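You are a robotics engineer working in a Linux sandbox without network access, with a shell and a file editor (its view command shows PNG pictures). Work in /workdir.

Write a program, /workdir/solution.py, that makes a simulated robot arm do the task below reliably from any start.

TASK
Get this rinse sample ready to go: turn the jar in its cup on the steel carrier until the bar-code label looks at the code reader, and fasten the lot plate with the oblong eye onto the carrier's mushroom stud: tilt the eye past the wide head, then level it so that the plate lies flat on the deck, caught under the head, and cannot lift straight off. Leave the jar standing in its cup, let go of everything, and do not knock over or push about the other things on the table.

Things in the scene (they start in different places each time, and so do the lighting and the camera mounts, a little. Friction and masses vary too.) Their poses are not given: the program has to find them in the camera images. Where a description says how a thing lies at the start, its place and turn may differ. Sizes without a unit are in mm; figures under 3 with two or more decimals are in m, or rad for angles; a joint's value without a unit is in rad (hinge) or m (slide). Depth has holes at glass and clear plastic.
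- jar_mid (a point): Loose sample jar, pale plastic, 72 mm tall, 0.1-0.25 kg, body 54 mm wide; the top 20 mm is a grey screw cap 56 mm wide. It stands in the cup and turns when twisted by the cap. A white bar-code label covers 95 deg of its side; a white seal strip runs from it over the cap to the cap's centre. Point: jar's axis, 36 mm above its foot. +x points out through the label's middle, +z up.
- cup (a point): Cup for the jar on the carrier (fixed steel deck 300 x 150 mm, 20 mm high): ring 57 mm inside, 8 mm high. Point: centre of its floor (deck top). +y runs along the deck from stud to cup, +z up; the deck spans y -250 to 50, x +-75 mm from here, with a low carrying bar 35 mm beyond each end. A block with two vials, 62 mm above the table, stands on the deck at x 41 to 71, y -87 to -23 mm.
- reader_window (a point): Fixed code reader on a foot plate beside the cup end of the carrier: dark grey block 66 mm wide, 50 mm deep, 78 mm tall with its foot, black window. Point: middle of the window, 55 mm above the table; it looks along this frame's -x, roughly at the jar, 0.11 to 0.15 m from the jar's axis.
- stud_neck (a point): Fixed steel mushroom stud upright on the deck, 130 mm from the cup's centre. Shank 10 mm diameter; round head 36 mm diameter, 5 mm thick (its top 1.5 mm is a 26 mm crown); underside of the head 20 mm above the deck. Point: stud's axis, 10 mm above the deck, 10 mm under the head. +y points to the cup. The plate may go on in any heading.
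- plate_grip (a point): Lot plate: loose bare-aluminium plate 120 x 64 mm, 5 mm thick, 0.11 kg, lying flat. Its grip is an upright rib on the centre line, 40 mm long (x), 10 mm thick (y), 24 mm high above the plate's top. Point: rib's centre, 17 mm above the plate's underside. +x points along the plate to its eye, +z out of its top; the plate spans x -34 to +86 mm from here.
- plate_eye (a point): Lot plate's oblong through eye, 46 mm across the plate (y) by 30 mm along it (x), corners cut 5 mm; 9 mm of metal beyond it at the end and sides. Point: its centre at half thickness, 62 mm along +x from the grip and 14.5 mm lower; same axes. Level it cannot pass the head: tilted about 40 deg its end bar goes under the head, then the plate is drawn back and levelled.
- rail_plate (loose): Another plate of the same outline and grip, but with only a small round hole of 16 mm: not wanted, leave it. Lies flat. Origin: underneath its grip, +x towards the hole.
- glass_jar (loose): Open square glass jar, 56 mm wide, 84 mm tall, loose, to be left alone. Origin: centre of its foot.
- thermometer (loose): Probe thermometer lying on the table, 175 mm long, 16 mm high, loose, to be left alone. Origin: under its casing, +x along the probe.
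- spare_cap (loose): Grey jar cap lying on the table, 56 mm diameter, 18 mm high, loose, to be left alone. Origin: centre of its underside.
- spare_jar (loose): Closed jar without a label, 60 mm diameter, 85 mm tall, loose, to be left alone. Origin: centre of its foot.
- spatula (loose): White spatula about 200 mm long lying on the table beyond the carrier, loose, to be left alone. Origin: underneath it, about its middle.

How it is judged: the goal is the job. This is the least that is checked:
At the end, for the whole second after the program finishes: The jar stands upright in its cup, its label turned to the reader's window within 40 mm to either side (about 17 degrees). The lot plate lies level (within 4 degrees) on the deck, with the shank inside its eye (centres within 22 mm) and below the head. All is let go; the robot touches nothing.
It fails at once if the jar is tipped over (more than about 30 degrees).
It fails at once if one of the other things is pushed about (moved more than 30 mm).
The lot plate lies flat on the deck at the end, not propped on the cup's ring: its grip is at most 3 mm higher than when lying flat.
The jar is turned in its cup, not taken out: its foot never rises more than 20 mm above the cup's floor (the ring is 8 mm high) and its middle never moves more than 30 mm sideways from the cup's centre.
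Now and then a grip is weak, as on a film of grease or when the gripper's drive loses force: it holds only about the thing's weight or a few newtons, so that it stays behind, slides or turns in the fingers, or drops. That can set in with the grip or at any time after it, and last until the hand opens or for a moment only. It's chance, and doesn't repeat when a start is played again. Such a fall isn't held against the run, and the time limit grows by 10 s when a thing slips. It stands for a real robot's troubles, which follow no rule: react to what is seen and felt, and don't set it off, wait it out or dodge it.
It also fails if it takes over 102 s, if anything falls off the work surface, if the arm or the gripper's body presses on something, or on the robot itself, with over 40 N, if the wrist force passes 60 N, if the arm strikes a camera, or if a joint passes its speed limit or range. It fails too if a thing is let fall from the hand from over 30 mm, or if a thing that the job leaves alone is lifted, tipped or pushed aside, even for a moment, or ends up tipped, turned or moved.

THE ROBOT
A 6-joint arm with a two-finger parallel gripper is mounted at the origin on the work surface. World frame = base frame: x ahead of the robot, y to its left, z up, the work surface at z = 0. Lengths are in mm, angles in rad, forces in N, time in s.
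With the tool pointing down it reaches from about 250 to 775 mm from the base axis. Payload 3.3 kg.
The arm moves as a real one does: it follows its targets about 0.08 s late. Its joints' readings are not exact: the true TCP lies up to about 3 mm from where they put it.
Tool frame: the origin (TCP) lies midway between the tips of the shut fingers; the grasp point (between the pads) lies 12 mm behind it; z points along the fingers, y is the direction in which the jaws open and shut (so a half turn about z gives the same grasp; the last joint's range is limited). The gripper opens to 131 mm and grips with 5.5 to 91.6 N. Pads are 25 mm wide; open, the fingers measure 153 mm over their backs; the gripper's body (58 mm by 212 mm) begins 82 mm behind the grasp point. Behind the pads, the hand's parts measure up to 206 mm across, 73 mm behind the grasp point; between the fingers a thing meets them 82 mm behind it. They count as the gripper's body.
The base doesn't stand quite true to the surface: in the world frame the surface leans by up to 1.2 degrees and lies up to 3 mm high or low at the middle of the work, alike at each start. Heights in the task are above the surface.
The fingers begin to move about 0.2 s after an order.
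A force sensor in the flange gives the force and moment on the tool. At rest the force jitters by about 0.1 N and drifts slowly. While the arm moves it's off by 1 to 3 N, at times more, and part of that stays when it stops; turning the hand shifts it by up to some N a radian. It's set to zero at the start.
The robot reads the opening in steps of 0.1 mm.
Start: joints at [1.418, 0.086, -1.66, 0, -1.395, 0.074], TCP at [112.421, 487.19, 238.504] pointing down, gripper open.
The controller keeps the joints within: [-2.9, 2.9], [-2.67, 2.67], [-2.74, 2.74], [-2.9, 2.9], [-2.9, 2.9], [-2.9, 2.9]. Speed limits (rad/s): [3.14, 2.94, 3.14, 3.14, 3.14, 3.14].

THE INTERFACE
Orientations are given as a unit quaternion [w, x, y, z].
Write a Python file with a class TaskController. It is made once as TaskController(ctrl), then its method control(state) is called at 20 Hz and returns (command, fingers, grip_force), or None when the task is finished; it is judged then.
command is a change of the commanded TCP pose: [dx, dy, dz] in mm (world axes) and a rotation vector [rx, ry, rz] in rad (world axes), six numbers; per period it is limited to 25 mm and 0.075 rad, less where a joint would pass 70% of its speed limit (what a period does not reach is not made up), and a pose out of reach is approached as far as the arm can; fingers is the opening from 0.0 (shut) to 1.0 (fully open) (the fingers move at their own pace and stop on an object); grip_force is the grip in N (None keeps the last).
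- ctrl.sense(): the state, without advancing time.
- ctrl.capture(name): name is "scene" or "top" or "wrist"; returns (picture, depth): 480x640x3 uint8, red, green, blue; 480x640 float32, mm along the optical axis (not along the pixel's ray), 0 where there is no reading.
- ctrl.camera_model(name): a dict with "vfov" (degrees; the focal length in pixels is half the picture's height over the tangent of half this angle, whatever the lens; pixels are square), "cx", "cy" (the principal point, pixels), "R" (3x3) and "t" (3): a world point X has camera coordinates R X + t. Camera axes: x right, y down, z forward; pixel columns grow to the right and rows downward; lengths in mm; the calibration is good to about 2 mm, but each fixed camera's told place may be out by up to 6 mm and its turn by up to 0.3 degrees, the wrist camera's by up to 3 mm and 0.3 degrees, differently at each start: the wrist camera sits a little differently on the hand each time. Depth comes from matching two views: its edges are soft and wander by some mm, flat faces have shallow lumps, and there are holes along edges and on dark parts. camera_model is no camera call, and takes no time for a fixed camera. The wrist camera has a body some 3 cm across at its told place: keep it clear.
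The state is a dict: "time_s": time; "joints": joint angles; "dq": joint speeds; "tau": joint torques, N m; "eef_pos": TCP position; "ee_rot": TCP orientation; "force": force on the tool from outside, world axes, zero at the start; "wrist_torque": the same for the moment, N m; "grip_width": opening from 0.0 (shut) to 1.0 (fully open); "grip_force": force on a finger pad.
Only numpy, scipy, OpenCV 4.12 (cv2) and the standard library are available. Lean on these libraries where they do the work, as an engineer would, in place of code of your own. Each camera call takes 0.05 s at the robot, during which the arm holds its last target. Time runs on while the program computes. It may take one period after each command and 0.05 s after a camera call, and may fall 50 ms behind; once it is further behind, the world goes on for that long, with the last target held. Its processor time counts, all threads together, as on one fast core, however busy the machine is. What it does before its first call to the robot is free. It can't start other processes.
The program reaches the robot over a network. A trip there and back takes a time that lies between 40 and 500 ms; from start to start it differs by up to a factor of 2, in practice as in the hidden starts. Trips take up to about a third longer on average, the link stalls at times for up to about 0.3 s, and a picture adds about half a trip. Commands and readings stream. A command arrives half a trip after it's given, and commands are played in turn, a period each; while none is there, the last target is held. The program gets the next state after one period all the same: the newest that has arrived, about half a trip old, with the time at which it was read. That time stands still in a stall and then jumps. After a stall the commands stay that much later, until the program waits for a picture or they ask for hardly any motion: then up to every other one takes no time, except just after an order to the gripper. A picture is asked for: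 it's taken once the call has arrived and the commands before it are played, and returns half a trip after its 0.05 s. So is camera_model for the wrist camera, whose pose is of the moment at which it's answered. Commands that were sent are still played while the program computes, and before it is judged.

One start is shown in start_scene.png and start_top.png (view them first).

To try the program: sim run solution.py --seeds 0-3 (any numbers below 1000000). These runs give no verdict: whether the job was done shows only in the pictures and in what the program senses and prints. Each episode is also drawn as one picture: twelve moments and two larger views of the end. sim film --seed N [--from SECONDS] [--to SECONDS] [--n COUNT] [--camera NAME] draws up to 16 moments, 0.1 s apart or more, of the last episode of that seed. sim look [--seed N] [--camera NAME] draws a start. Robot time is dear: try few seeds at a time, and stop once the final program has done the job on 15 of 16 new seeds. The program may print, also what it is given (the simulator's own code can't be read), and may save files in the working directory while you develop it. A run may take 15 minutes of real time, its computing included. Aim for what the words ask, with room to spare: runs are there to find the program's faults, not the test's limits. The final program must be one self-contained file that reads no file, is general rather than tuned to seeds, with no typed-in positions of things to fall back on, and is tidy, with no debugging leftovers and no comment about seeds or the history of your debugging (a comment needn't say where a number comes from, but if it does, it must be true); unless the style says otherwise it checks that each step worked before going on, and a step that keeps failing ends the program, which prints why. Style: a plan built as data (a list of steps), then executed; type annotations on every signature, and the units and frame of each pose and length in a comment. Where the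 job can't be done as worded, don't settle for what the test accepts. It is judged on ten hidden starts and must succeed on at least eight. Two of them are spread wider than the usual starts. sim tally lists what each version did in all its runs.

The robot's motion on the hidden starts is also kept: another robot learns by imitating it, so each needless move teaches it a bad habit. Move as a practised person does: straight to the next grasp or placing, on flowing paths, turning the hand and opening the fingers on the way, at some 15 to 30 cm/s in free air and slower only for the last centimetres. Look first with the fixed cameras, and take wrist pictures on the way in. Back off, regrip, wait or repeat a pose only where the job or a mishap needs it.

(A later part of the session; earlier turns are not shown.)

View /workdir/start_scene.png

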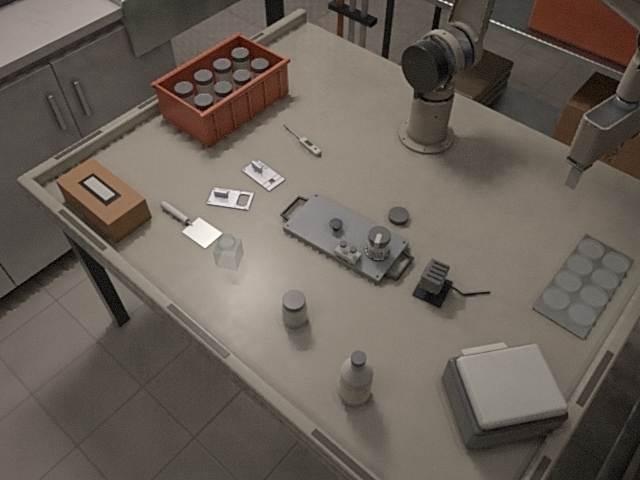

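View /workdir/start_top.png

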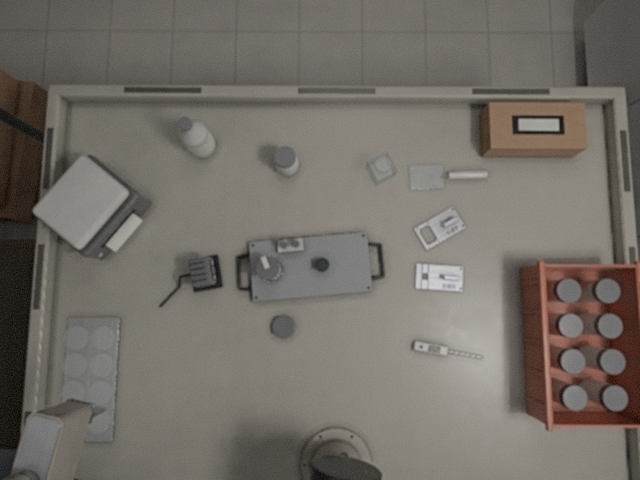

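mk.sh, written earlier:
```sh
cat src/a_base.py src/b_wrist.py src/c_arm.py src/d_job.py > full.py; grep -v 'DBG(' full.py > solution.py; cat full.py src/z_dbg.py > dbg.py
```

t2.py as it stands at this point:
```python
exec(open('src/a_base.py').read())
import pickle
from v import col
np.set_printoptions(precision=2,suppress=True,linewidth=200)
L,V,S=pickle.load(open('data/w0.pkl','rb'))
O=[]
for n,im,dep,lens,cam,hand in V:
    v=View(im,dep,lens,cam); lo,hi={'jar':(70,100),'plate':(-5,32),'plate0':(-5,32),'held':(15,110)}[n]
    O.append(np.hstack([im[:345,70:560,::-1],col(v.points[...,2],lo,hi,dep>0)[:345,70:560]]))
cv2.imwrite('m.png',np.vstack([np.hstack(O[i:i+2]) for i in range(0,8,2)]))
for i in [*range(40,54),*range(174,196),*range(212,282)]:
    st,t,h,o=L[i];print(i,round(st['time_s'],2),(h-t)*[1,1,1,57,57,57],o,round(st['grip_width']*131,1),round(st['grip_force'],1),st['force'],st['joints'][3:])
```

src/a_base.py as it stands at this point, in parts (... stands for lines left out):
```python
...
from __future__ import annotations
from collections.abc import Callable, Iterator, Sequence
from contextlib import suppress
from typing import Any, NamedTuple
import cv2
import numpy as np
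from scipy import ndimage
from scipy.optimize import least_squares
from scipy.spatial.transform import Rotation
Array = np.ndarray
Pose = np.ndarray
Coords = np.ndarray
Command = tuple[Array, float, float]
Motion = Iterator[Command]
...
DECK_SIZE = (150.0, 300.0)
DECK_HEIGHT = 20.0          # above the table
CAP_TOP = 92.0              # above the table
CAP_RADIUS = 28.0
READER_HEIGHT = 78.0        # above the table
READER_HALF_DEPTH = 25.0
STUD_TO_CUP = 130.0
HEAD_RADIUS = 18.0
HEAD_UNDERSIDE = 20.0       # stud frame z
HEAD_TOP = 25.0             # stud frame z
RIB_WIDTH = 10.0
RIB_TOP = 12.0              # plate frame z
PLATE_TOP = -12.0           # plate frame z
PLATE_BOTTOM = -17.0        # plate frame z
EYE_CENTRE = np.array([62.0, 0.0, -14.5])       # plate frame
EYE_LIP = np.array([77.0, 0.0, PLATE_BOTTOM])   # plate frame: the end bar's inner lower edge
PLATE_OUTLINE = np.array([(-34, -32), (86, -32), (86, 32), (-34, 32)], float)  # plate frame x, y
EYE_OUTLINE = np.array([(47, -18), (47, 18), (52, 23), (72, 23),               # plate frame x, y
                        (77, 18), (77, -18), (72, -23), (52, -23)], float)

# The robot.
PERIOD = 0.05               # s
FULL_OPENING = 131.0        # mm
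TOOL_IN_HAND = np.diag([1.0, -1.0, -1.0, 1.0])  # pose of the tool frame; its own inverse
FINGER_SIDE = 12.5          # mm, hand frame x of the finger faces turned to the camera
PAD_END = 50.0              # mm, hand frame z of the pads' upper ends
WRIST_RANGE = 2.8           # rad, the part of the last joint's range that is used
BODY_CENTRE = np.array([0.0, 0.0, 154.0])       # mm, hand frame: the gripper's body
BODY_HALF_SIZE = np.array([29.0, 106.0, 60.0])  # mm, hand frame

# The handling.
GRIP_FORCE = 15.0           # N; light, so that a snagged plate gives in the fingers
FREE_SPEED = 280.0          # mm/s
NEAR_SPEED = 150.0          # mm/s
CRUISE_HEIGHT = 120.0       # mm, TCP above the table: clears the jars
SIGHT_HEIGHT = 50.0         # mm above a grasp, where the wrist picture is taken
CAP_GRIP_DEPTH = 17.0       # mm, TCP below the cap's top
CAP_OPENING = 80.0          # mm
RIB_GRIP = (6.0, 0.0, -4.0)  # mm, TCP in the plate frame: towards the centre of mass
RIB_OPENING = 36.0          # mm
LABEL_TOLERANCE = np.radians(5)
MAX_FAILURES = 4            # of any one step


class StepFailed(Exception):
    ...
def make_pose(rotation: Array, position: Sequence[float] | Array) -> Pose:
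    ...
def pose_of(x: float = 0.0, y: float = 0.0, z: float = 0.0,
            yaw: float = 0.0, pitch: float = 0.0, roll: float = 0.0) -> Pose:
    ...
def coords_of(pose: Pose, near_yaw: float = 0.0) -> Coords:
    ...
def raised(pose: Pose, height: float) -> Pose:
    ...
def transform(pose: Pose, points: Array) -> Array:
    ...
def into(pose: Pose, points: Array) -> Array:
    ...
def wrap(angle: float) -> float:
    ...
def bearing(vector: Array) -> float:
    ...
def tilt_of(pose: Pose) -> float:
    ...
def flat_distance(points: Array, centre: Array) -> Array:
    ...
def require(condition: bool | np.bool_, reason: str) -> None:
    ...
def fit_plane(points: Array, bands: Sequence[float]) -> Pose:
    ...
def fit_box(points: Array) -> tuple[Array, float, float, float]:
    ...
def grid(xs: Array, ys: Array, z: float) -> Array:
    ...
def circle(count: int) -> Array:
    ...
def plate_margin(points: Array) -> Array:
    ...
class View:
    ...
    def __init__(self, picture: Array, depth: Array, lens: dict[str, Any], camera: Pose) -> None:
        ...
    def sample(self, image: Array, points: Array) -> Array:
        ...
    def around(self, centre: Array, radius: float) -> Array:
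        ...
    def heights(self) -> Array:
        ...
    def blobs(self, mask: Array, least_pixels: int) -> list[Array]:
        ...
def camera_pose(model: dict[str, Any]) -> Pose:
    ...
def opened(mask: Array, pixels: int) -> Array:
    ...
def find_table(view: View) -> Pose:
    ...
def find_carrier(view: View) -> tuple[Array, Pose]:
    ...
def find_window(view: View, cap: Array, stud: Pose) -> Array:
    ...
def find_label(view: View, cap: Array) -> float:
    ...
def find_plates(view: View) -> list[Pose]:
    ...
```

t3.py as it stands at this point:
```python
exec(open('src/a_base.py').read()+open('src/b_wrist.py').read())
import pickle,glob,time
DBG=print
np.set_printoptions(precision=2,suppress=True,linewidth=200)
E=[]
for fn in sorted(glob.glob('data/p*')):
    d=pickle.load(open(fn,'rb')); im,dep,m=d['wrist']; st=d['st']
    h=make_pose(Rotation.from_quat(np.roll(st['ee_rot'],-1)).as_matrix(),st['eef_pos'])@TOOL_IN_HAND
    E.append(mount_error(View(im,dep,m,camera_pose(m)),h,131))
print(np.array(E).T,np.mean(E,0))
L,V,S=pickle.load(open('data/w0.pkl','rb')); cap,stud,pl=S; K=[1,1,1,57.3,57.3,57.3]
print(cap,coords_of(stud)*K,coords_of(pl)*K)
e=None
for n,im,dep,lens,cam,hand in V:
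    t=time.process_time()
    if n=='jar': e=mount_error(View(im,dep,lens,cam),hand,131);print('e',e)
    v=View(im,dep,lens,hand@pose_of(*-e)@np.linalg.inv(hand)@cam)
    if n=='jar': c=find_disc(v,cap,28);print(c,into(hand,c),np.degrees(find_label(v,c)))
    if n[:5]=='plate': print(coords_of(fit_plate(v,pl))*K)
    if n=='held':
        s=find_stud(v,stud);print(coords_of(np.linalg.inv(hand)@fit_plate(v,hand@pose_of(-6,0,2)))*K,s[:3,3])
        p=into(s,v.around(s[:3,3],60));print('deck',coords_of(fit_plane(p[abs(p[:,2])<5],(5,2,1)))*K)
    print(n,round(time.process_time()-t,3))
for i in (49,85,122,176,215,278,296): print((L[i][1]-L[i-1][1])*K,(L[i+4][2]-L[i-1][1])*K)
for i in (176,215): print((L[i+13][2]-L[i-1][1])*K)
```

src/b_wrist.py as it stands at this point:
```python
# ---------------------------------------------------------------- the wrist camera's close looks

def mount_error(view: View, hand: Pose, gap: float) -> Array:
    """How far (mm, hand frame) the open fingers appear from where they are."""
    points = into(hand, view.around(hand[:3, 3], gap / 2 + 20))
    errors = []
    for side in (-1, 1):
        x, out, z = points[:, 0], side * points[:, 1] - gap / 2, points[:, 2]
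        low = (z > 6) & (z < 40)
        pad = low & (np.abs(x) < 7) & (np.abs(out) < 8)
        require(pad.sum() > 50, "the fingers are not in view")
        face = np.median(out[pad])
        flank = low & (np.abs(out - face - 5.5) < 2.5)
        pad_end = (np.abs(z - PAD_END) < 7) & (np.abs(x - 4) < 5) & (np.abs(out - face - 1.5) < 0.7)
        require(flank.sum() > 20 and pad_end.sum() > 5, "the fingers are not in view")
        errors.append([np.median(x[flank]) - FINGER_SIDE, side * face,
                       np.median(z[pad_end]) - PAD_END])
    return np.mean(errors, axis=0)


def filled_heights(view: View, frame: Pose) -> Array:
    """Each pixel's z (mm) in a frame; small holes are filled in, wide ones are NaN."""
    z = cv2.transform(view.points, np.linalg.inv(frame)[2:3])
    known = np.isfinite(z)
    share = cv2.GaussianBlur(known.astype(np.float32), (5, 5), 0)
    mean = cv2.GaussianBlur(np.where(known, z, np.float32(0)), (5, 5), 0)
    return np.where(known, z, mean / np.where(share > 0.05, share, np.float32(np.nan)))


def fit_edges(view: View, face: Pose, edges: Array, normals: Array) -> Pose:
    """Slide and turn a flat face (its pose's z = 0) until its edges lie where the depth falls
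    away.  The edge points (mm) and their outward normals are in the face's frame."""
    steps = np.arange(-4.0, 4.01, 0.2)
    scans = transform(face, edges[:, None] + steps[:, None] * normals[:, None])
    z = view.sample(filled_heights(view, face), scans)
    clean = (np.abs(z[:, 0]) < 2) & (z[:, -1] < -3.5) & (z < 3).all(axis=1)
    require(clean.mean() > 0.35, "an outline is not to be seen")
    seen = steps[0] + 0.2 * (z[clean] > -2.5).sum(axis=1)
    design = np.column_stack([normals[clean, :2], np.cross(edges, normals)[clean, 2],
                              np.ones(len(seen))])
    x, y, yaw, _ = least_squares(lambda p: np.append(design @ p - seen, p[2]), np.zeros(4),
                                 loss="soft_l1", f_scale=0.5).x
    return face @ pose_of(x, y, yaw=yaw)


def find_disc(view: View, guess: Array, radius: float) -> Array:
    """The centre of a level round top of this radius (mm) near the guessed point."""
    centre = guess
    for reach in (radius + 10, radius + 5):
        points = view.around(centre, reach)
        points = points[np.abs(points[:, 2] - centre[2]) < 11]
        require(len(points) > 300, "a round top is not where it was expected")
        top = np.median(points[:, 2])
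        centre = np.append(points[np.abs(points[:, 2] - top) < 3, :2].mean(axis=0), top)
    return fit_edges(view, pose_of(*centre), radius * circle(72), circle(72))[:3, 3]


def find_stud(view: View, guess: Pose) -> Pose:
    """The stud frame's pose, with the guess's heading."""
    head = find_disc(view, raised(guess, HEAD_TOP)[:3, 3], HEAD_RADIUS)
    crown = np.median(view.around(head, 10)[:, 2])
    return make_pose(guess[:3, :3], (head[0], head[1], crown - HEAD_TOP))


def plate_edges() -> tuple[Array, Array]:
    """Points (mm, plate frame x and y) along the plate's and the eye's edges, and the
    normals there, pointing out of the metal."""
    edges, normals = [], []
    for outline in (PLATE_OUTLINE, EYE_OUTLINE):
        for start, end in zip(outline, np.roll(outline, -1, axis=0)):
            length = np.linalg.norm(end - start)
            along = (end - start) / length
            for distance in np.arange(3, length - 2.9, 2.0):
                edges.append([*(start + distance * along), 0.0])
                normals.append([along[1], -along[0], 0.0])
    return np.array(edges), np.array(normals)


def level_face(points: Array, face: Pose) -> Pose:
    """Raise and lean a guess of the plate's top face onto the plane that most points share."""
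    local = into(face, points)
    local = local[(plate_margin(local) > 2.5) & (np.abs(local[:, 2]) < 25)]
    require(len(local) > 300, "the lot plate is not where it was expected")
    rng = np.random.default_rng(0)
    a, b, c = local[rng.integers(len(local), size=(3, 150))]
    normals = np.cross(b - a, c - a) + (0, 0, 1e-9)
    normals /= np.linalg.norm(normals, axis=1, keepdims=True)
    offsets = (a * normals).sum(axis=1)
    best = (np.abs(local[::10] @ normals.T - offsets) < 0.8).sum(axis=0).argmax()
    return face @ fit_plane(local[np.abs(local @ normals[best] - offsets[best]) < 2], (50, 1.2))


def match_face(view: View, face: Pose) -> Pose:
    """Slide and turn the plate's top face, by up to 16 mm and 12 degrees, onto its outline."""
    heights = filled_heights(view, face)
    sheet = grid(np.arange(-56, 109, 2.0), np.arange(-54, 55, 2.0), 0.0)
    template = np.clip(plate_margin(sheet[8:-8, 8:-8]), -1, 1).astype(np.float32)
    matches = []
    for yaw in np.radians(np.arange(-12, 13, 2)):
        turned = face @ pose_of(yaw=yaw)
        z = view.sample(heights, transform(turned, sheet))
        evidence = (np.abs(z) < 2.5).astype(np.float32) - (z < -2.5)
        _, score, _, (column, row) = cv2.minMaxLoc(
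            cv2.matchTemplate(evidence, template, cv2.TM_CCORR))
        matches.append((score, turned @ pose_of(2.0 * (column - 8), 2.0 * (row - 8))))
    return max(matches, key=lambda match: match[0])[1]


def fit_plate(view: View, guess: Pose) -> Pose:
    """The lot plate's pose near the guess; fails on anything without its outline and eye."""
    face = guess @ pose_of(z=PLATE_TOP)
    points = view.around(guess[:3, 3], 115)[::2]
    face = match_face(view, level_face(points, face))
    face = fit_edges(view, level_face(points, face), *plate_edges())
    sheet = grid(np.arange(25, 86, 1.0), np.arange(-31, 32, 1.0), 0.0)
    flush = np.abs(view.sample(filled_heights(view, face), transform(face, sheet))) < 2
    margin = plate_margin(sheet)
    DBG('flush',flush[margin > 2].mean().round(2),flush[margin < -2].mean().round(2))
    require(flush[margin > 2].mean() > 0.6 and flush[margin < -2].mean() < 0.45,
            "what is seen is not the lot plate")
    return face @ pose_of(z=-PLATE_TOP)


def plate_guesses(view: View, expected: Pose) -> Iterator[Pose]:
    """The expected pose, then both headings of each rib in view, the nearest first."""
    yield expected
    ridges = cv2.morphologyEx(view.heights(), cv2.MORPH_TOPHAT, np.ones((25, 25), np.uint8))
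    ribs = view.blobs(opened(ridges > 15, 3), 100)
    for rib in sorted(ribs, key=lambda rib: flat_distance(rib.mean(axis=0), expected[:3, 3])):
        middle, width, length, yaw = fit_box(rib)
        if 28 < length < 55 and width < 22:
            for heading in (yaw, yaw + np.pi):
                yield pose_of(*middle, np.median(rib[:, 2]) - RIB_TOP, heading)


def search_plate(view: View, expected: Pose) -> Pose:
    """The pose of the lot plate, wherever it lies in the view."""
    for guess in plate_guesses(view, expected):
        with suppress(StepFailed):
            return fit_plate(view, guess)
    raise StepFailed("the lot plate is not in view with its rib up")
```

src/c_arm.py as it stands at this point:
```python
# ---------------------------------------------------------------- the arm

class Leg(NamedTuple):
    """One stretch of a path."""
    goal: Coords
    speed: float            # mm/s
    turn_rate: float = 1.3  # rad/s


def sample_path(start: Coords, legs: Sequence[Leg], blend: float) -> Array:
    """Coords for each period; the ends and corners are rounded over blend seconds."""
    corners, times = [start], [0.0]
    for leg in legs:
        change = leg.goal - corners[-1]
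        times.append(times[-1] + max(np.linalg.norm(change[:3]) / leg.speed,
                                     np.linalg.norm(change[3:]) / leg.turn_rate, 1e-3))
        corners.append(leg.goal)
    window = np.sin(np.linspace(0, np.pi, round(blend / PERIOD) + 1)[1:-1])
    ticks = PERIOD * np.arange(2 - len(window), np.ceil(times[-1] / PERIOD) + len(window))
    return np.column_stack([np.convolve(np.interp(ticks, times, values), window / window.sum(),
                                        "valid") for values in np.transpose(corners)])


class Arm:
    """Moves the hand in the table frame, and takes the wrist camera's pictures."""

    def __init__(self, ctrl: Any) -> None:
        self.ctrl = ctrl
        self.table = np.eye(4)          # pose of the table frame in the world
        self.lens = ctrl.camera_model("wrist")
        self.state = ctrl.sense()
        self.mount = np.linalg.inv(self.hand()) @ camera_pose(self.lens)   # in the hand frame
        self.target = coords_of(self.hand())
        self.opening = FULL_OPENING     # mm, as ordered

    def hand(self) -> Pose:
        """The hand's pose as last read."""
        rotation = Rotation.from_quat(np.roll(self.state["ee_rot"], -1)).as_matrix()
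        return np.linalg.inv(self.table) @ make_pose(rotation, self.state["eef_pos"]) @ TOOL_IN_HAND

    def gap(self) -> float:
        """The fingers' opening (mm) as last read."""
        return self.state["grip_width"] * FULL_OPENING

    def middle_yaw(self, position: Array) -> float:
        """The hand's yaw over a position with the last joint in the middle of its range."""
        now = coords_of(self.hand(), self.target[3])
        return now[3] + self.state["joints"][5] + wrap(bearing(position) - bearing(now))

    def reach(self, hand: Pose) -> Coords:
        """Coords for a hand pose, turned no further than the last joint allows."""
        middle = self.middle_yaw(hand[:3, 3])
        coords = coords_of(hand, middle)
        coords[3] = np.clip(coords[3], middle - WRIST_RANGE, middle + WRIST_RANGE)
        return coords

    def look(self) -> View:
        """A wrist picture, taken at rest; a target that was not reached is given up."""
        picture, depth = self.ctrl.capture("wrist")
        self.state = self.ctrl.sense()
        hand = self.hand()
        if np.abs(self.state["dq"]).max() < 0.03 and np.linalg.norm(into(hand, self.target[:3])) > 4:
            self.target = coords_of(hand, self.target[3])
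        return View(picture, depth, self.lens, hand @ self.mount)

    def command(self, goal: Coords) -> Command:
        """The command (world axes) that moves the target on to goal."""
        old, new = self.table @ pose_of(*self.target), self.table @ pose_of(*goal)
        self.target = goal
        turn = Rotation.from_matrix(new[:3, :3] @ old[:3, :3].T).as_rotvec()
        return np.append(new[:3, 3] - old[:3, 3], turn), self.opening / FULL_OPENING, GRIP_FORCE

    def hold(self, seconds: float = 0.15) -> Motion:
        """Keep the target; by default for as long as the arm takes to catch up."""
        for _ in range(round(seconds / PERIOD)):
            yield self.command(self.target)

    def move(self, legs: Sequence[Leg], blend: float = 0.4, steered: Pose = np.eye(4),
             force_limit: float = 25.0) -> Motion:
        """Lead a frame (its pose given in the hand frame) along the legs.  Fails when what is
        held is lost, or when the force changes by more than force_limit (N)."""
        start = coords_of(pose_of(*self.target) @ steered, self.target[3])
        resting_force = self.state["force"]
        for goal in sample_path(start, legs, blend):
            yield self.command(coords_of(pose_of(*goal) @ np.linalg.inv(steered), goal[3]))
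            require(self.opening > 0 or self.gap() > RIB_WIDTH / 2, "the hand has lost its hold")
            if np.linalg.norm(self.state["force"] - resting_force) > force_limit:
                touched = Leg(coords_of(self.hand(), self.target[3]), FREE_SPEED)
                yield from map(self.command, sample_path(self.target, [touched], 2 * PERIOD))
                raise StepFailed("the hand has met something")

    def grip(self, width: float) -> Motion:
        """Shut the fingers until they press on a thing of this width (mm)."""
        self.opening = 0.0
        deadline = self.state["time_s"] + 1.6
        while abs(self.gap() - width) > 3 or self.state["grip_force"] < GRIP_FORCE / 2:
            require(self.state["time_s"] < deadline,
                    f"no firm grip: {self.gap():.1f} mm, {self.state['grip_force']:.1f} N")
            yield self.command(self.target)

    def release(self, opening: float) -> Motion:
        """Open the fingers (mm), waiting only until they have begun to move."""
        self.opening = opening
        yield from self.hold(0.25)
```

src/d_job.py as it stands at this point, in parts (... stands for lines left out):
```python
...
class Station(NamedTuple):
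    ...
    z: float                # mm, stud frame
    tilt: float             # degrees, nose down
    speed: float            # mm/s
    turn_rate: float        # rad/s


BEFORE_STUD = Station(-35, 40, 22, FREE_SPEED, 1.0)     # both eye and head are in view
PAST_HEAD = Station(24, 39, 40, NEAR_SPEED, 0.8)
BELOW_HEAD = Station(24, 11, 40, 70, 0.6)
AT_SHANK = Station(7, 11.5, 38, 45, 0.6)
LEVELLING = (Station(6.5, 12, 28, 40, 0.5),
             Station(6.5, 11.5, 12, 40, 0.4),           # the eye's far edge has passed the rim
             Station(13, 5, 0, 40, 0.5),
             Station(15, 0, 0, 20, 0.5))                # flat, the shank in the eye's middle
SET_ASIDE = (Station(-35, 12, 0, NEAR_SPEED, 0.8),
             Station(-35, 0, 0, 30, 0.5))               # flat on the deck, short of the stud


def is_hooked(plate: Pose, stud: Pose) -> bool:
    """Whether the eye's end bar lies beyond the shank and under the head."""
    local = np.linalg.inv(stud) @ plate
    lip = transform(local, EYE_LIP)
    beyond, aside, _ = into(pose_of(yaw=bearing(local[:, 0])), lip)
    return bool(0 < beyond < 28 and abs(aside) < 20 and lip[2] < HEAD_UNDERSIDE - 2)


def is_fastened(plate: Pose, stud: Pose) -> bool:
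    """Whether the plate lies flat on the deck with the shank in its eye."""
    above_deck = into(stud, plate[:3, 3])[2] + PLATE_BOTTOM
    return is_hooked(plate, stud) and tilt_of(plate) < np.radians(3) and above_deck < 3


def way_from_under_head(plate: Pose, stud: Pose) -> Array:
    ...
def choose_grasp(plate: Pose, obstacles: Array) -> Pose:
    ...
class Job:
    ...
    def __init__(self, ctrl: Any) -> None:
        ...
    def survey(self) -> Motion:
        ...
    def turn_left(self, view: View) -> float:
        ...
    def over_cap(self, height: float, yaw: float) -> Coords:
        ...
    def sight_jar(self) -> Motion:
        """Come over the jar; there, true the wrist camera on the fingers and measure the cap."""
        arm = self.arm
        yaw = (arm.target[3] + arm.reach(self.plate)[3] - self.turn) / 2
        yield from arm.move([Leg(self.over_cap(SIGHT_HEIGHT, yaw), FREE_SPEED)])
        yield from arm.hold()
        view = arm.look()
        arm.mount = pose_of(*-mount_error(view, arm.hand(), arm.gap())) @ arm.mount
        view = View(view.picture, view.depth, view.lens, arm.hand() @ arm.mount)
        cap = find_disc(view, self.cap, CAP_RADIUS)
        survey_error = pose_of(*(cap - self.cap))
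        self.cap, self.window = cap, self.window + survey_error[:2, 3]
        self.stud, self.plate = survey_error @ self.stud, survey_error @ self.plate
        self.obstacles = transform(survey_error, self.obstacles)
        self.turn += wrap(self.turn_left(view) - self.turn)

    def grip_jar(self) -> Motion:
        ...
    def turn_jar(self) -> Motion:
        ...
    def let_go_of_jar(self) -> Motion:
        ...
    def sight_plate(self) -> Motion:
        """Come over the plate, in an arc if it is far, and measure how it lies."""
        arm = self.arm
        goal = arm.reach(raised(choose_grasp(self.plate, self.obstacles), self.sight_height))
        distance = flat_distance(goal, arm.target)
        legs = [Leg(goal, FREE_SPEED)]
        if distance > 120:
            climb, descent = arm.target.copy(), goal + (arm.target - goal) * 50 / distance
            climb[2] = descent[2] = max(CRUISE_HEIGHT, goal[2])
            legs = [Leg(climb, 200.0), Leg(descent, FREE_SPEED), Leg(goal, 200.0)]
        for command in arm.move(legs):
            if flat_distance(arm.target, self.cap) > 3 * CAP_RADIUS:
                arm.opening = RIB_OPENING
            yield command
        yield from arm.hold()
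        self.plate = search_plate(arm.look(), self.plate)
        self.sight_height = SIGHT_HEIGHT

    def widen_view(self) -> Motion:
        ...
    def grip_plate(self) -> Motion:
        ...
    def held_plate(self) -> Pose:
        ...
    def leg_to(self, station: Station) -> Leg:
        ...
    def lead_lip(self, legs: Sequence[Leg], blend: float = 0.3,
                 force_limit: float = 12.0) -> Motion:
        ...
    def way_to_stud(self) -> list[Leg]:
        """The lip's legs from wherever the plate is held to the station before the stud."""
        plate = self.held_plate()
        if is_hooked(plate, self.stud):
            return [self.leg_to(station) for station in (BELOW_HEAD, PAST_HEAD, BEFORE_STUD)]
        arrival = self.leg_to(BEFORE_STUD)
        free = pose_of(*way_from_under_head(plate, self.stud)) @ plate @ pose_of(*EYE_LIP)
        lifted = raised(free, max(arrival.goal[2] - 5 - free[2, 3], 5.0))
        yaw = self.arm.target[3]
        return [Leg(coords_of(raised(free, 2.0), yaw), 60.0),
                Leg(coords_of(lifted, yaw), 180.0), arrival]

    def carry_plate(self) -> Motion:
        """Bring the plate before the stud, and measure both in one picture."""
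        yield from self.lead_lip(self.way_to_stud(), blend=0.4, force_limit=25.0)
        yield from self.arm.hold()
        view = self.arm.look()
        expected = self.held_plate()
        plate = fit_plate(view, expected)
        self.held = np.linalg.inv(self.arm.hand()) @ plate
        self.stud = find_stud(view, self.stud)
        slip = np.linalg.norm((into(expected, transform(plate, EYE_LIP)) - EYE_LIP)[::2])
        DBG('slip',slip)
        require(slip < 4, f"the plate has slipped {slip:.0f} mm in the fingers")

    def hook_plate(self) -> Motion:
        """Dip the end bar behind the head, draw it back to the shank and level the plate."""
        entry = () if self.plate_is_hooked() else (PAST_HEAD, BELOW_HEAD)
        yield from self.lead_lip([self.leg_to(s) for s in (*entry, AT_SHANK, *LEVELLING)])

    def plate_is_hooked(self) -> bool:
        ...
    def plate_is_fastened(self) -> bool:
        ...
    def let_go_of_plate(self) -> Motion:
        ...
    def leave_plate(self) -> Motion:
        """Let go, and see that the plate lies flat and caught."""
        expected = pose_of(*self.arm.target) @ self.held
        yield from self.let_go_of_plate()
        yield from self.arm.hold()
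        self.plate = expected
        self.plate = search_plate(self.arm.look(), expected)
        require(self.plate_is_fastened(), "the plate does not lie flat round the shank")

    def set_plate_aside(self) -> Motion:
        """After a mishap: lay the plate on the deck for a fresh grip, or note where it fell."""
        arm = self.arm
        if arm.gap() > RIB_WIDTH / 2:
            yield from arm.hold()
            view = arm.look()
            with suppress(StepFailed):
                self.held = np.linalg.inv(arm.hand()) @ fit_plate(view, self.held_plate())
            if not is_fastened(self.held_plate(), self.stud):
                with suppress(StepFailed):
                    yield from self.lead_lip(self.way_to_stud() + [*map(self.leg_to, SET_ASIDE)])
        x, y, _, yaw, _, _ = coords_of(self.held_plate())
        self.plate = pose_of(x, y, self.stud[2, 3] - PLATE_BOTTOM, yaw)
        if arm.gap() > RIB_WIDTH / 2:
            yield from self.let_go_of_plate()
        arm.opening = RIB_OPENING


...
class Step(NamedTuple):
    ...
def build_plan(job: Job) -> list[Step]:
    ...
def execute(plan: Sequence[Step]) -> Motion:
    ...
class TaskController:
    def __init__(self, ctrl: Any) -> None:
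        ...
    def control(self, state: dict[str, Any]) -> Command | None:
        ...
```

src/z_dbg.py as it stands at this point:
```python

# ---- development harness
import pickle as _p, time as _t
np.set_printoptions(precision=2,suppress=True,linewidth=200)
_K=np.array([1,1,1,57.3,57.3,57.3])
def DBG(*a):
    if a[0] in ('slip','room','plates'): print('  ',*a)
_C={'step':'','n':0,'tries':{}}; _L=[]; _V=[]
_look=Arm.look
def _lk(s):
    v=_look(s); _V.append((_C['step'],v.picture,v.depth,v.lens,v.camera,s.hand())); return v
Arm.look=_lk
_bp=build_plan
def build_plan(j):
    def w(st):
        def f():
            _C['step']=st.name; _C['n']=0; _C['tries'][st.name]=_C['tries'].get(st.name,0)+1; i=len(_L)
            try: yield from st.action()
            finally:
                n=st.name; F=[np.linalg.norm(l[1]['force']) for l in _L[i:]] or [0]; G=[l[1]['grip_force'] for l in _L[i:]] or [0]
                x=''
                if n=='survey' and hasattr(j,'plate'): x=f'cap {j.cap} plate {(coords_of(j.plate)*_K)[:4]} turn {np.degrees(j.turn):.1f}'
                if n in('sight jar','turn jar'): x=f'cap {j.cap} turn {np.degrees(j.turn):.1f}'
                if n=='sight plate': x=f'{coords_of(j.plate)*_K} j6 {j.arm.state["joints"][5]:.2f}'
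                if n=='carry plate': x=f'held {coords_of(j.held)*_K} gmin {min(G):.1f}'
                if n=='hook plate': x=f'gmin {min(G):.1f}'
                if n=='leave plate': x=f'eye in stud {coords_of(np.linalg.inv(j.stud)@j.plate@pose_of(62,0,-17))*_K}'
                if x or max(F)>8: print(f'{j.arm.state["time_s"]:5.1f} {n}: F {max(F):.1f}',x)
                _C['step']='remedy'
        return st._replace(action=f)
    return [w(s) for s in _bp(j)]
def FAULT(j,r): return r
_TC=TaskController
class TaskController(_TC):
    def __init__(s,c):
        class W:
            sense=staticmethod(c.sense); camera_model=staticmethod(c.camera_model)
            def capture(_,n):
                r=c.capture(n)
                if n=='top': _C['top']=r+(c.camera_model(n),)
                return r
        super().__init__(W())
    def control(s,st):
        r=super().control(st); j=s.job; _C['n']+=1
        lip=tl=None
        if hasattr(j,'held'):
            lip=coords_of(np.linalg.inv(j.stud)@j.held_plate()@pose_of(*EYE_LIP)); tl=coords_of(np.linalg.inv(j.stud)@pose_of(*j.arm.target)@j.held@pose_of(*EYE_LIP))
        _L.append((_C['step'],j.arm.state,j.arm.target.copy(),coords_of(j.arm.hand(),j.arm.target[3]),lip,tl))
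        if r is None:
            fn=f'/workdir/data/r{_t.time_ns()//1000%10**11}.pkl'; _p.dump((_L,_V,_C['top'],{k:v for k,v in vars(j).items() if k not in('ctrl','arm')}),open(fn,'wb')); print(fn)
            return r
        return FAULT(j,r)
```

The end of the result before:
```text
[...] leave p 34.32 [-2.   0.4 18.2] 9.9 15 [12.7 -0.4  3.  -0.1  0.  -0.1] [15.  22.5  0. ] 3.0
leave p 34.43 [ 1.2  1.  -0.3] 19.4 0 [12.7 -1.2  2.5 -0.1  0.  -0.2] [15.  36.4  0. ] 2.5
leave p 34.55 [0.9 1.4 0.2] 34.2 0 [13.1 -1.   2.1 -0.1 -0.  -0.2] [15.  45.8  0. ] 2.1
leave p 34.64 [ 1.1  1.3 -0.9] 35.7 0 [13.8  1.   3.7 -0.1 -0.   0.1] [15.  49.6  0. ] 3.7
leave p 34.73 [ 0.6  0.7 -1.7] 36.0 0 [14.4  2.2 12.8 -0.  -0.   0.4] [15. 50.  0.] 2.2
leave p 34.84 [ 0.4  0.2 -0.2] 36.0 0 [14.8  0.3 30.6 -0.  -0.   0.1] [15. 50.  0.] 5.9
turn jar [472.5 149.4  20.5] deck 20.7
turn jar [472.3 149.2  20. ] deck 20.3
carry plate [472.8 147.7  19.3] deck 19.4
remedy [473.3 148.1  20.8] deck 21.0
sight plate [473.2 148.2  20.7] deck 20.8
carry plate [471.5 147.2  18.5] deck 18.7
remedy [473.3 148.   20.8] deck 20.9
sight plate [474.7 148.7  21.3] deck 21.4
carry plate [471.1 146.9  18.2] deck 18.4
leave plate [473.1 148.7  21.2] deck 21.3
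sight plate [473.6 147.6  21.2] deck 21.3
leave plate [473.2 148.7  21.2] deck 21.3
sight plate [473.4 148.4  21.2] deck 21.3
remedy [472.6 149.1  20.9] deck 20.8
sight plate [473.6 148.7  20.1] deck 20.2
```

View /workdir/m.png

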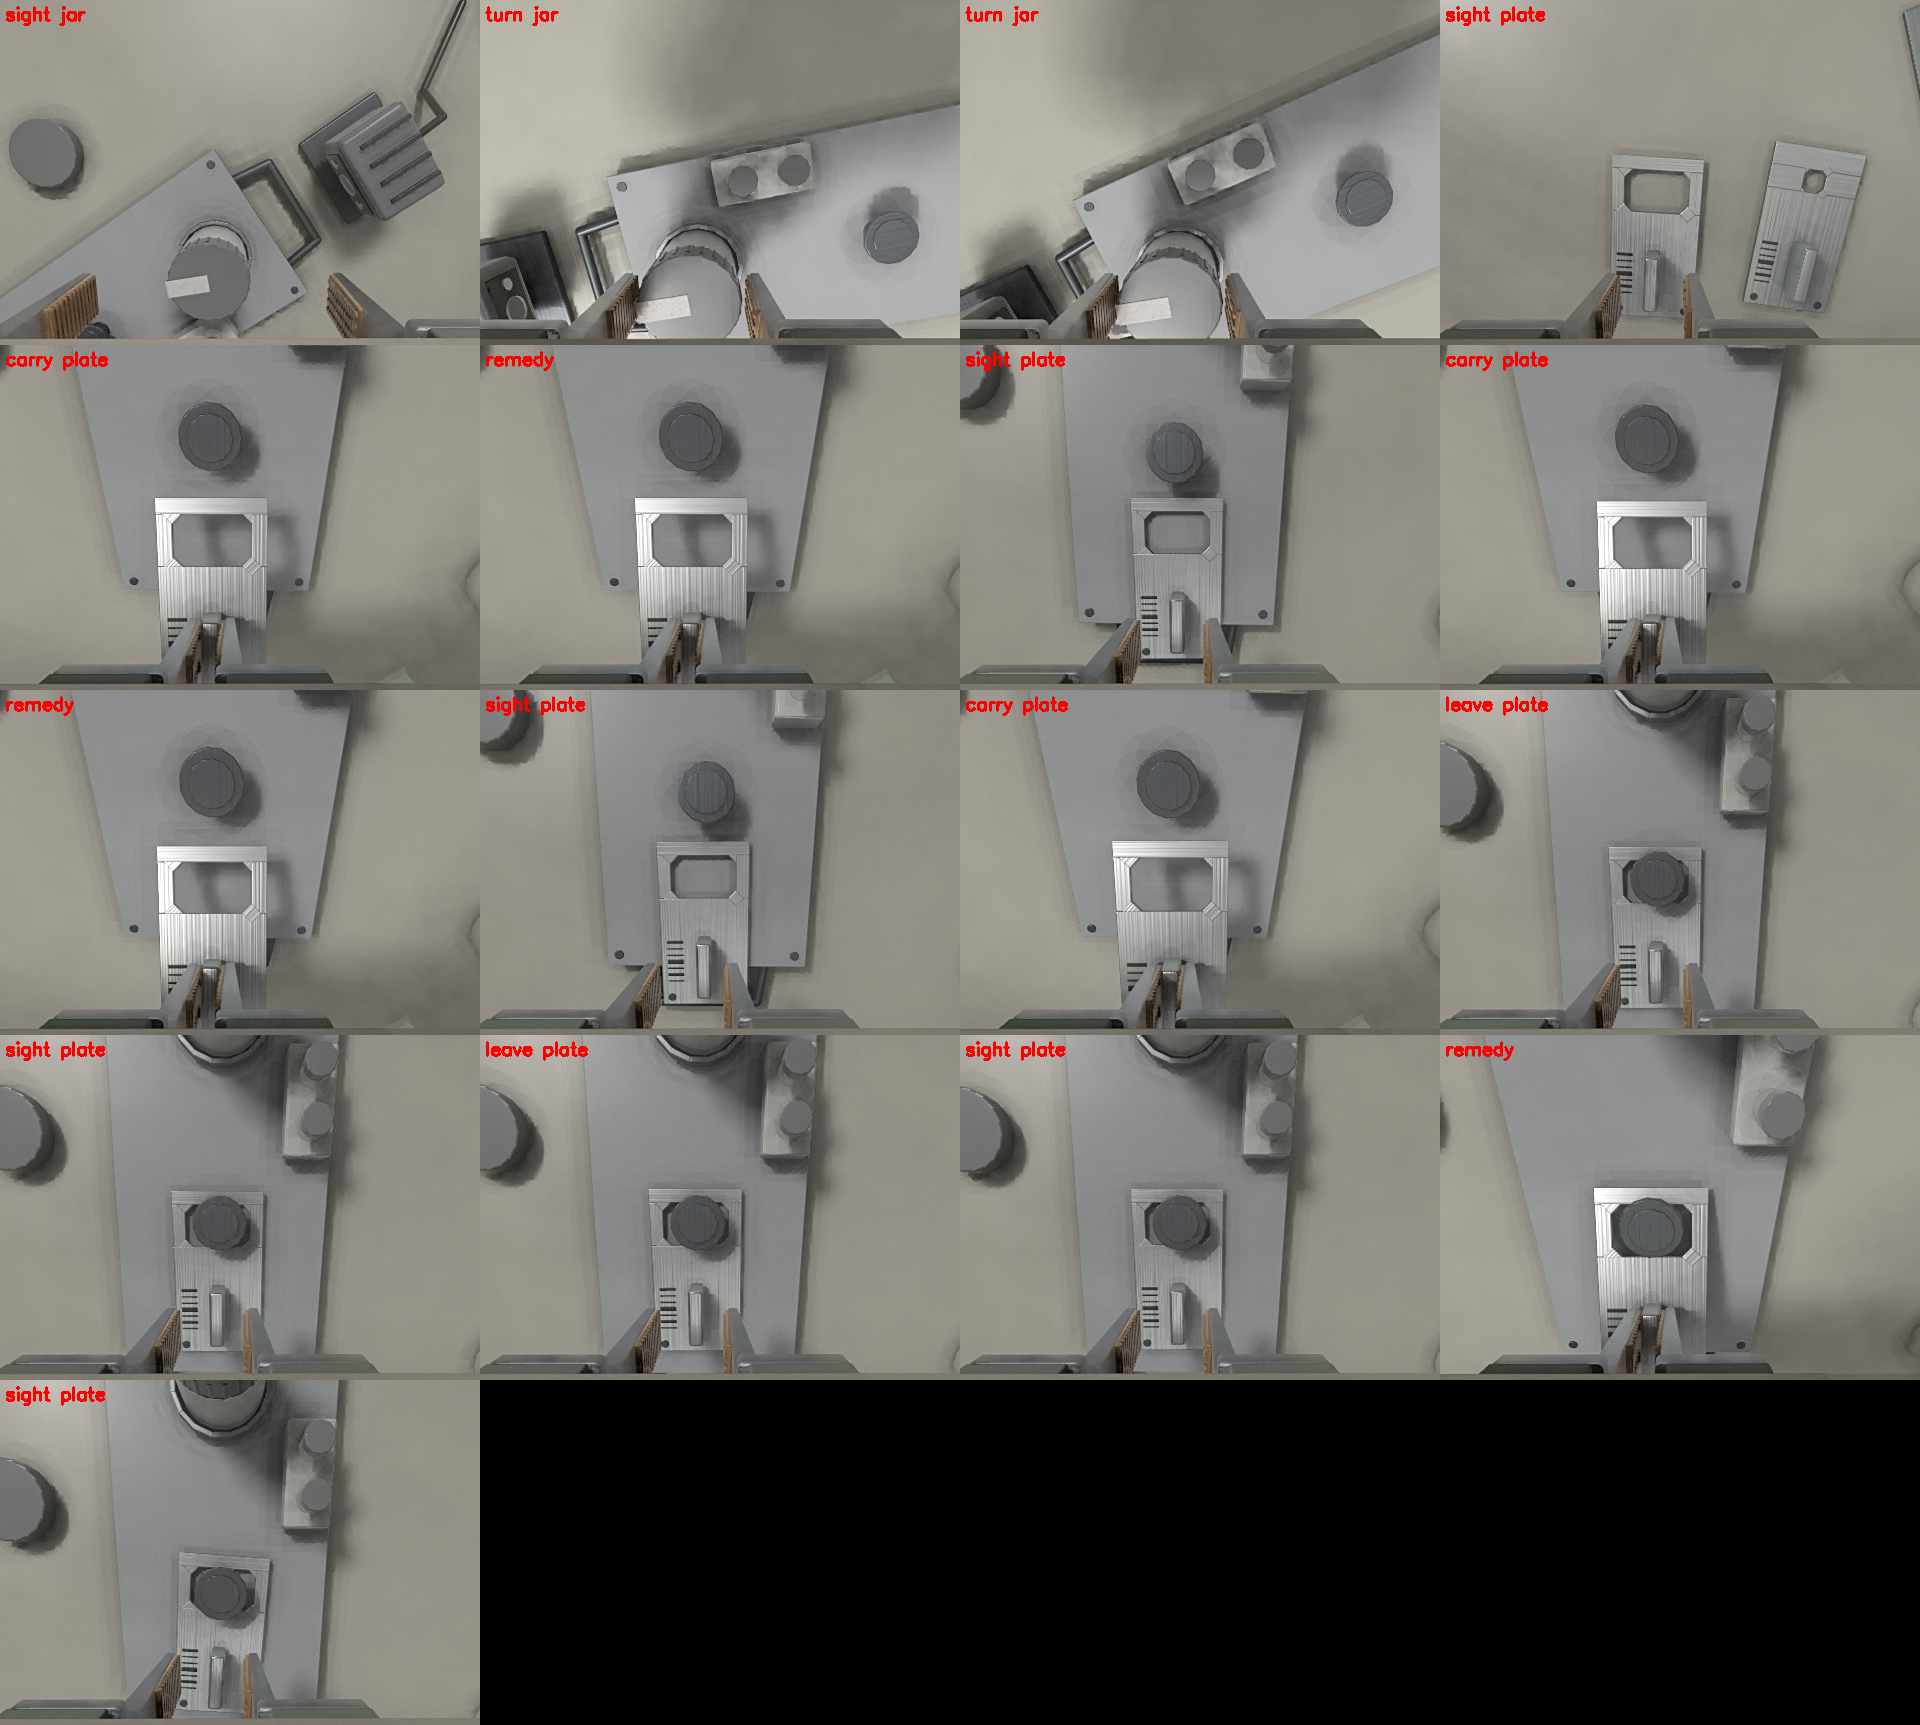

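```bash
cd /workdir; cat > ed.py <<'E'
def sub(p,*pairs):
    s=open(p).read()
    for a,b in pairs:
        assert s.count(a)==1,(s.count(a),a)
        s=s.replace(a,b)
    open(p,'w').write(s)
E
python3 - <<'E'
from ed import sub
sub('src/a_base.py',("FINGER_SIDE = 12.5 ","FINGER_SIDE = 11.9 "),("PAD_END = 50.0","PAD_END = 49.3"),("(6.0, 0.0, -4.0)","(8.0, 0.0, -4.0)"),
("PLATE_OUTLINE = ","EYE_HEEL = np.array([47.0, 0.0, PLATE_BOTTOM])  # plate frame: the lower edge facing the lip\nPLATE_OUTLINE = "))
sub('src/b_wrist.py',("def plate_edges(",'''def settle_on_deck(view: View, stud: Pose) -> Pose:
    """The stud frame at the height of the deck round it, if that is in view."""
    rise = view.around(stud[:3, 3], 70)[:, 2] - stud[2, 3]
    rise = rise[np.abs(rise) < 6]
    return raised(stud, np.percentile(rise, 40)) if len(rise) > 3000 else stud


def plate_edges('''))
sub('src/c_arm.py',('''seconds: float = 0.15) -> Motion:
        """Keep the target; by default for as long as the arm takes to catch up."""''','''seconds: float = 0.2) -> Motion:
        """Keep the target; by default for as long as the arm takes to settle."""'''),
("class Arm:",'''def easing(start: Coords, leg: Leg) -> list[Leg]:
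    """The leg with its last 15 mm slowed, so that the arm arrives without swaying."""
    share = 15.0 / max(np.linalg.norm(leg.goal[:3] - start[:3]), 15.0)
    return [leg._replace(goal=leg.goal + share * (start - leg.goal)), leg._replace(speed=60.0)]


class Arm:'''))
sub('src/d_job.py',
("Station(15, 0, 0, 20, 0.5))   ","Station(15, 0.5, 0, 20, 0.5)) "),("Station(-35, 0, 0, 30, 0.5))   ","Station(-35, 0.5, 0, 30, 0.5)) "),
("Station(6.5, 12, 28, 40, 0.5)","Station(7.2, 11.5, 28, 40, 0.5)"),("Station(6.5, 11.5, 12, 40, 0.4),           # the eye's far edge has passed the rim","Station(7.2, 11, 12, 40, 0.4),             # the eye's heel has passed the rim"),("Station(7, 11.5, 38","Station(7.5, 11.5, 38"),
("BELOW_HEAD = Station(24, 11,","BELOW_HEAD = Station(25, 11.5,"),("PAST_HEAD = Station(24,","PAST_HEAD = Station(25,"),
("def is_fastened(",'''def is_caught(plate: Pose, stud: Pose) -> bool:
    """Whether the whole eye has passed the head."""
    heel = into(stud, transform(plate, EYE_HEEL))
    return is_hooked(plate, stud) and heel[2] < HEAD_UNDERSIDE - 2


def is_fastened('''),
("return is_hooked(plate, stud) and tilt_of","return is_caught(plate, stud) and tilt_of"),
("        yield from arm.move([Leg(self.over_cap(SIGHT_HEIGHT, yaw), FREE_SPEED)])\n","        approach = Leg(self.over_cap(SIGHT_HEIGHT, yaw), FREE_SPEED)\n        yield from arm.move(easing(arm.target, approach), blend=0.5)\n"),
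('''        yield from arm.hold()
        self.plate = search_plate(arm.look(), self.plate)
        self.sight_height = SIGHT_HEIGHT
''','''        yield from self.look_at_plate()
        self.sight_height = SIGHT_HEIGHT

    def look_at_plate(self) -> Motion:
        yield from self.arm.hold()
        view = self.arm.look()
        self.plate = search_plate(view, self.plate)
        self.stud = settle_on_deck(view, self.stud)
'''),
('''        lifted = raised(free, max(arrival.goal[2] - 5 - free[2, 3], 5.0))
        yaw = self.arm.target[3]
        return [Leg(coords_of(raised(free, 2.0), yaw), 60.0),
                Leg(coords_of(lifted, yaw), 180.0), arrival]
''','''        loose, lifted = (coords_of(raised(free, height), self.arm.target[3])
                         for height in (2.0, max(arrival.goal[2] - 5 - free[2, 3], 5.0)))
        return [Leg(loose, 60.0), Leg(lifted, 180.0), *easing(lifted, arrival)]
'''),
('''        yield from self.arm.hold()
        view = self.arm.look()
        expected = self.held_plate()''','''        yield from self.arm.hold(0.3)
        view = self.arm.look()
        expected = self.held_plate()'''),
('''        slip = np.linalg.norm((into(expected, transform(plate, EYE_LIP)) - EYE_LIP)[::2])
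        DBG('slip',slip)
        require(slip < 4, f"the plate has slipped {slip:.0f} mm in the fingers")
''','''        x, _, z, _, pivot, _ = coords_of(np.linalg.inv(expected) @ plate)
        DBG('slip',np.array([x,z,pivot*57.3]))
        require(np.hypot(x, z) < 5 and abs(pivot) < np.radians(12),
                "the plate has slipped in the fingers")
'''),
('''        entry = () if self.plate_is_hooked() else (PAST_HEAD, BELOW_HEAD)
        yield from self.lead_lip([self.leg_to(s) for s in (*entry, AT_SHANK, *LEVELLING)])
''','''        if is_caught(self.held_plate(), self.stud):
            stations = LEVELLING[-2:]
        elif self.plate_is_hooked():
            stations = (AT_SHANK, *LEVELLING)
        else:
            stations = (PAST_HEAD, BELOW_HEAD, AT_SHANK, *LEVELLING)
        yield from self.lead_lip([self.leg_to(station) for station in stations])
'''),
('''        expected = pose_of(*self.arm.target) @ self.held
        yield from self.let_go_of_plate()
        yield from self.arm.hold()
        self.plate = expected
        self.plate = search_plate(self.arm.look(), expected)
''','''        self.plate = pose_of(*self.arm.target) @ self.held
        yield from self.let_go_of_plate()
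        yield from self.look_at_plate()
'''),
("if not is_fastened(self.held_plate(), self.stud):","if not is_caught(self.held_plate(), self.stud):"))
sub('src/z_dbg.py',("if a[0] in ('slip','room','plates'): print('  ',*a)","if a[0] in ('slip',) or (a[0]=='room' and a[1][0]<15): print('  ',*a)"),
("v=_look(s);","v=_look(s); _C.setdefault('dq',[]).append(abs(s.state['dq']).max()*100);"),
("x=f'gmin {min(G):.1f}'\n","""
                    c=np.array([l[4] for l in _L[i:] if .28<l[4][4]<.45 and l[4][0]>0] or [np.zeros(6)]); x=f'gmin {min(G):.1f} lip {c.min(0)[:3]} {c.max(0)[:3]}'; _C['stud']=j.stud
"""),
("@pose_of(62,0,-17))*_K}'\n","""@pose_of(62,0,-17))*_K}'
                if n=='leave plate':
                    with suppress(StepFailed): x+=f' stud now {into(_C["stud"],find_stud(View(*_V[-1][1:5]),j.stud)[:3,3])} dq {np.array(_C["dq"])}'
"""))
E
sh mk.sh; sim run dbg.py --seeds 1-4
```

```text
seed 1: ran (31.85 s, 0.17 s of it while the program computed)
  peaks (forces smoothed over 0.04 s; joint_speed as a share of its limit): {'wrist_N': 6.89, 'joint_speed': 0.51}
  printed:
      0.1 survey: F 0.0 cap [437.16 279.89  91.31] plate [ 518.28 -295.06   17.     87.35] turn -157.7
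      3.4 sight jar: F 6.0 cap [438.57 273.27  91.59] turn -157.4
      8.0 turn jar: F 5.1 cap [439.64 273.55  91.92] turn -13.8
    'turn jar' failed: the label is still -14 degrees off; going on from 'grip jar'.
     10.3 turn jar: F 8.7 cap [440.08 274.32  91.25] turn 2.6
     13.8 sight plate: F 7.7 [ 515.75 -304.6    19.21   84.18    0.07    0.22] j6 -1.97
       slip [-1.63 -2.03 16.86]
     18.1 carry plate: F 4.3 held [-9.82  0.32  2.03 -0.05 16.93  0.09] gmin 15.0
    'carry plate' failed: the plate has slipped in the fingers; going on from 'sight plate'.
     22.4 sight plate: F 3.9 [502.45  39.78  37.43 105.5    0.15   0.5 ] j6 -1.68
       slip [-0.36  0.5  -0.06]
     25.6 carry plate: F 4.0 held [-8.49  0.21  4.34  0.02 -0.02 -0.08] gmin 15.0
     28.8 hook plate: F 6.0 gmin 15.0 lip [ 6.65 -0.33 12.11] [ 6.71 -0.16 12.58]
     30.3 leave plate: F 3.1 eye in stud [-0.87  0.43  0.07 -0.03  0.04  0.42] stud now [ 1.27 -0.68  0.96] dq [0.44 0.18 0.29 1.04 0.3  0.28 1.06 0.85 0.21]
    Done: the label faces the reader and the lot plate is caught on the stud.
    /workdir/data/r16589517232.pkl
seed 2: ran (21.14 s, 0.25 s of it while the program computed)
  peaks (forces smoothed over 0.04 s; joint_speed as a share of its limit): {'wrist_N': 3.17, 'joint_speed': 0.42}
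  printed:
      0.1 survey: F 0.0 cap [627.29 122.76  91.04] plate [ 530.27 -380.61   17.     76.15] turn -54.6
      4.3 sight jar: F 2.6 cap [623.79 122.49  84.94] turn -54.3
      7.5 turn jar: F 2.1 cap [624.16 123.37  85.81] turn 0.2
     10.8 sight plate: F 3.8 [ 524.24 -383.46   10.89   74.22   -0.2     0.06] j6 -1.87
       slip [-0.31  0.09 -0.03]
     14.8 carry plate: F 4.0 held [-8.37  0.29  3.76 -0.1   0.02 -0.06] gmin 15.0
     18.0 hook plate: F 3.4 gmin 15.0 lip [ 6.37 -0.45 11.23] [ 7.94  0.28 12.87]
     19.6 leave plate: F 2.6 eye in stud [-1.17 -0.44 -0.11 -0.04 -0.15  0.18] stud now [-0.32  0.55  0.41] dq [0.31 0.51 0.32 0.38 0.11]
    Done: the label faces the reader and the lot plate is caught on the stud.
    /workdir/data/r16578407996.pkl
seed 3: ran (21.64 s, 0.18 s of it while the program computed)
  peaks (forces smoothed over 0.04 s; joint_speed as a share of its limit): {'wrist_N': 3.08, 'joint_speed': 0.42}
  printed:
      0.2 survey: F 0.0 cap [451.76 233.25  90.72] plate [ 448.16 -341.65   17.    110.04] turn -95.7
      3.7 sight jar: F 3.4 cap [449.8  235.6   90.78] turn -94.7
      7.4 turn jar: F 3.4 cap [450.58 236.6   91.23] turn -0.1
     11.0 sight plate: F 2.9 [ 445.59 -337.25   13.13  109.95   -0.34    0.06] j6 -2.47
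       slip [0.22 0.72 0.01]
     15.3 carry plate: F 4.6 held [-7.87  0.16  4.51  0.03  0.07  0.06] gmin 15.0
     18.5 hook plate: F 4.5 gmin 15.0 lip [ 6.54 -0.53 12.24] [ 6.59 -0.37 12.7 ]
     20.1 leave plate: F 2.8 eye in stud [-0.35  0.41 -0.25  0.   -0.38  0.31] stud now [0.2  0.42 0.27] dq [0.47 0.28 1.11 0.27 0.26]
    Done: the label faces the reader and the lot plate is caught on the stud.
    /workdir/data/r16577454758.pkl
seed 4: ran (20.7 s, 0.09 s of it while the program computed)
  peaks (forces smoothed over 0.04 s; joint_speed as a share of its limit): {'wrist_N': 5.57, 'joint_speed': 0.42}
  printed:
      0.1 survey: F 0.0 cap [569.13 131.19  90.03] plate [ 418.21 -294.23   17.     99.02] turn -101.2
      3.9 sight jar: F 4.6 cap [568.17 129.73  92.92] turn -101.1
      7.7 turn jar: F 3.4 cap [568.17 129.73  92.92] turn -101.1
    'turn jar' failed: an outline is not to be seen; going on from 'grip jar'.
     11.0 turn jar: F 5.1 cap [568.17 129.73  92.92] turn -101.1
    'turn jar' failed: an outline is not to be seen; going on from 'grip jar'.
     14.6 turn jar: F 6.6 cap [568.17 129.73  92.92] turn -101.1
    'turn jar' failed: an outline is not to be seen; going on from 'grip jar'.
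     19.3 turn jar: F 6.3 cap [568.17 129.73  92.92] turn -101.1
    Giving up: 'turn jar' keeps failing: an outline is not to be seen.
    /workdir/data/r16579058082.pkl
seed 1 drawn, picture: /workdir/pics/film_19_1.png
seed 2 drawn, picture: /workdir/pics/film_19_2.png
seed 3 drawn, picture: /workdir/pics/film_19_3.png
seed 4 drawn, picture: /workdir/pics/film_19_4.png
4 run
```

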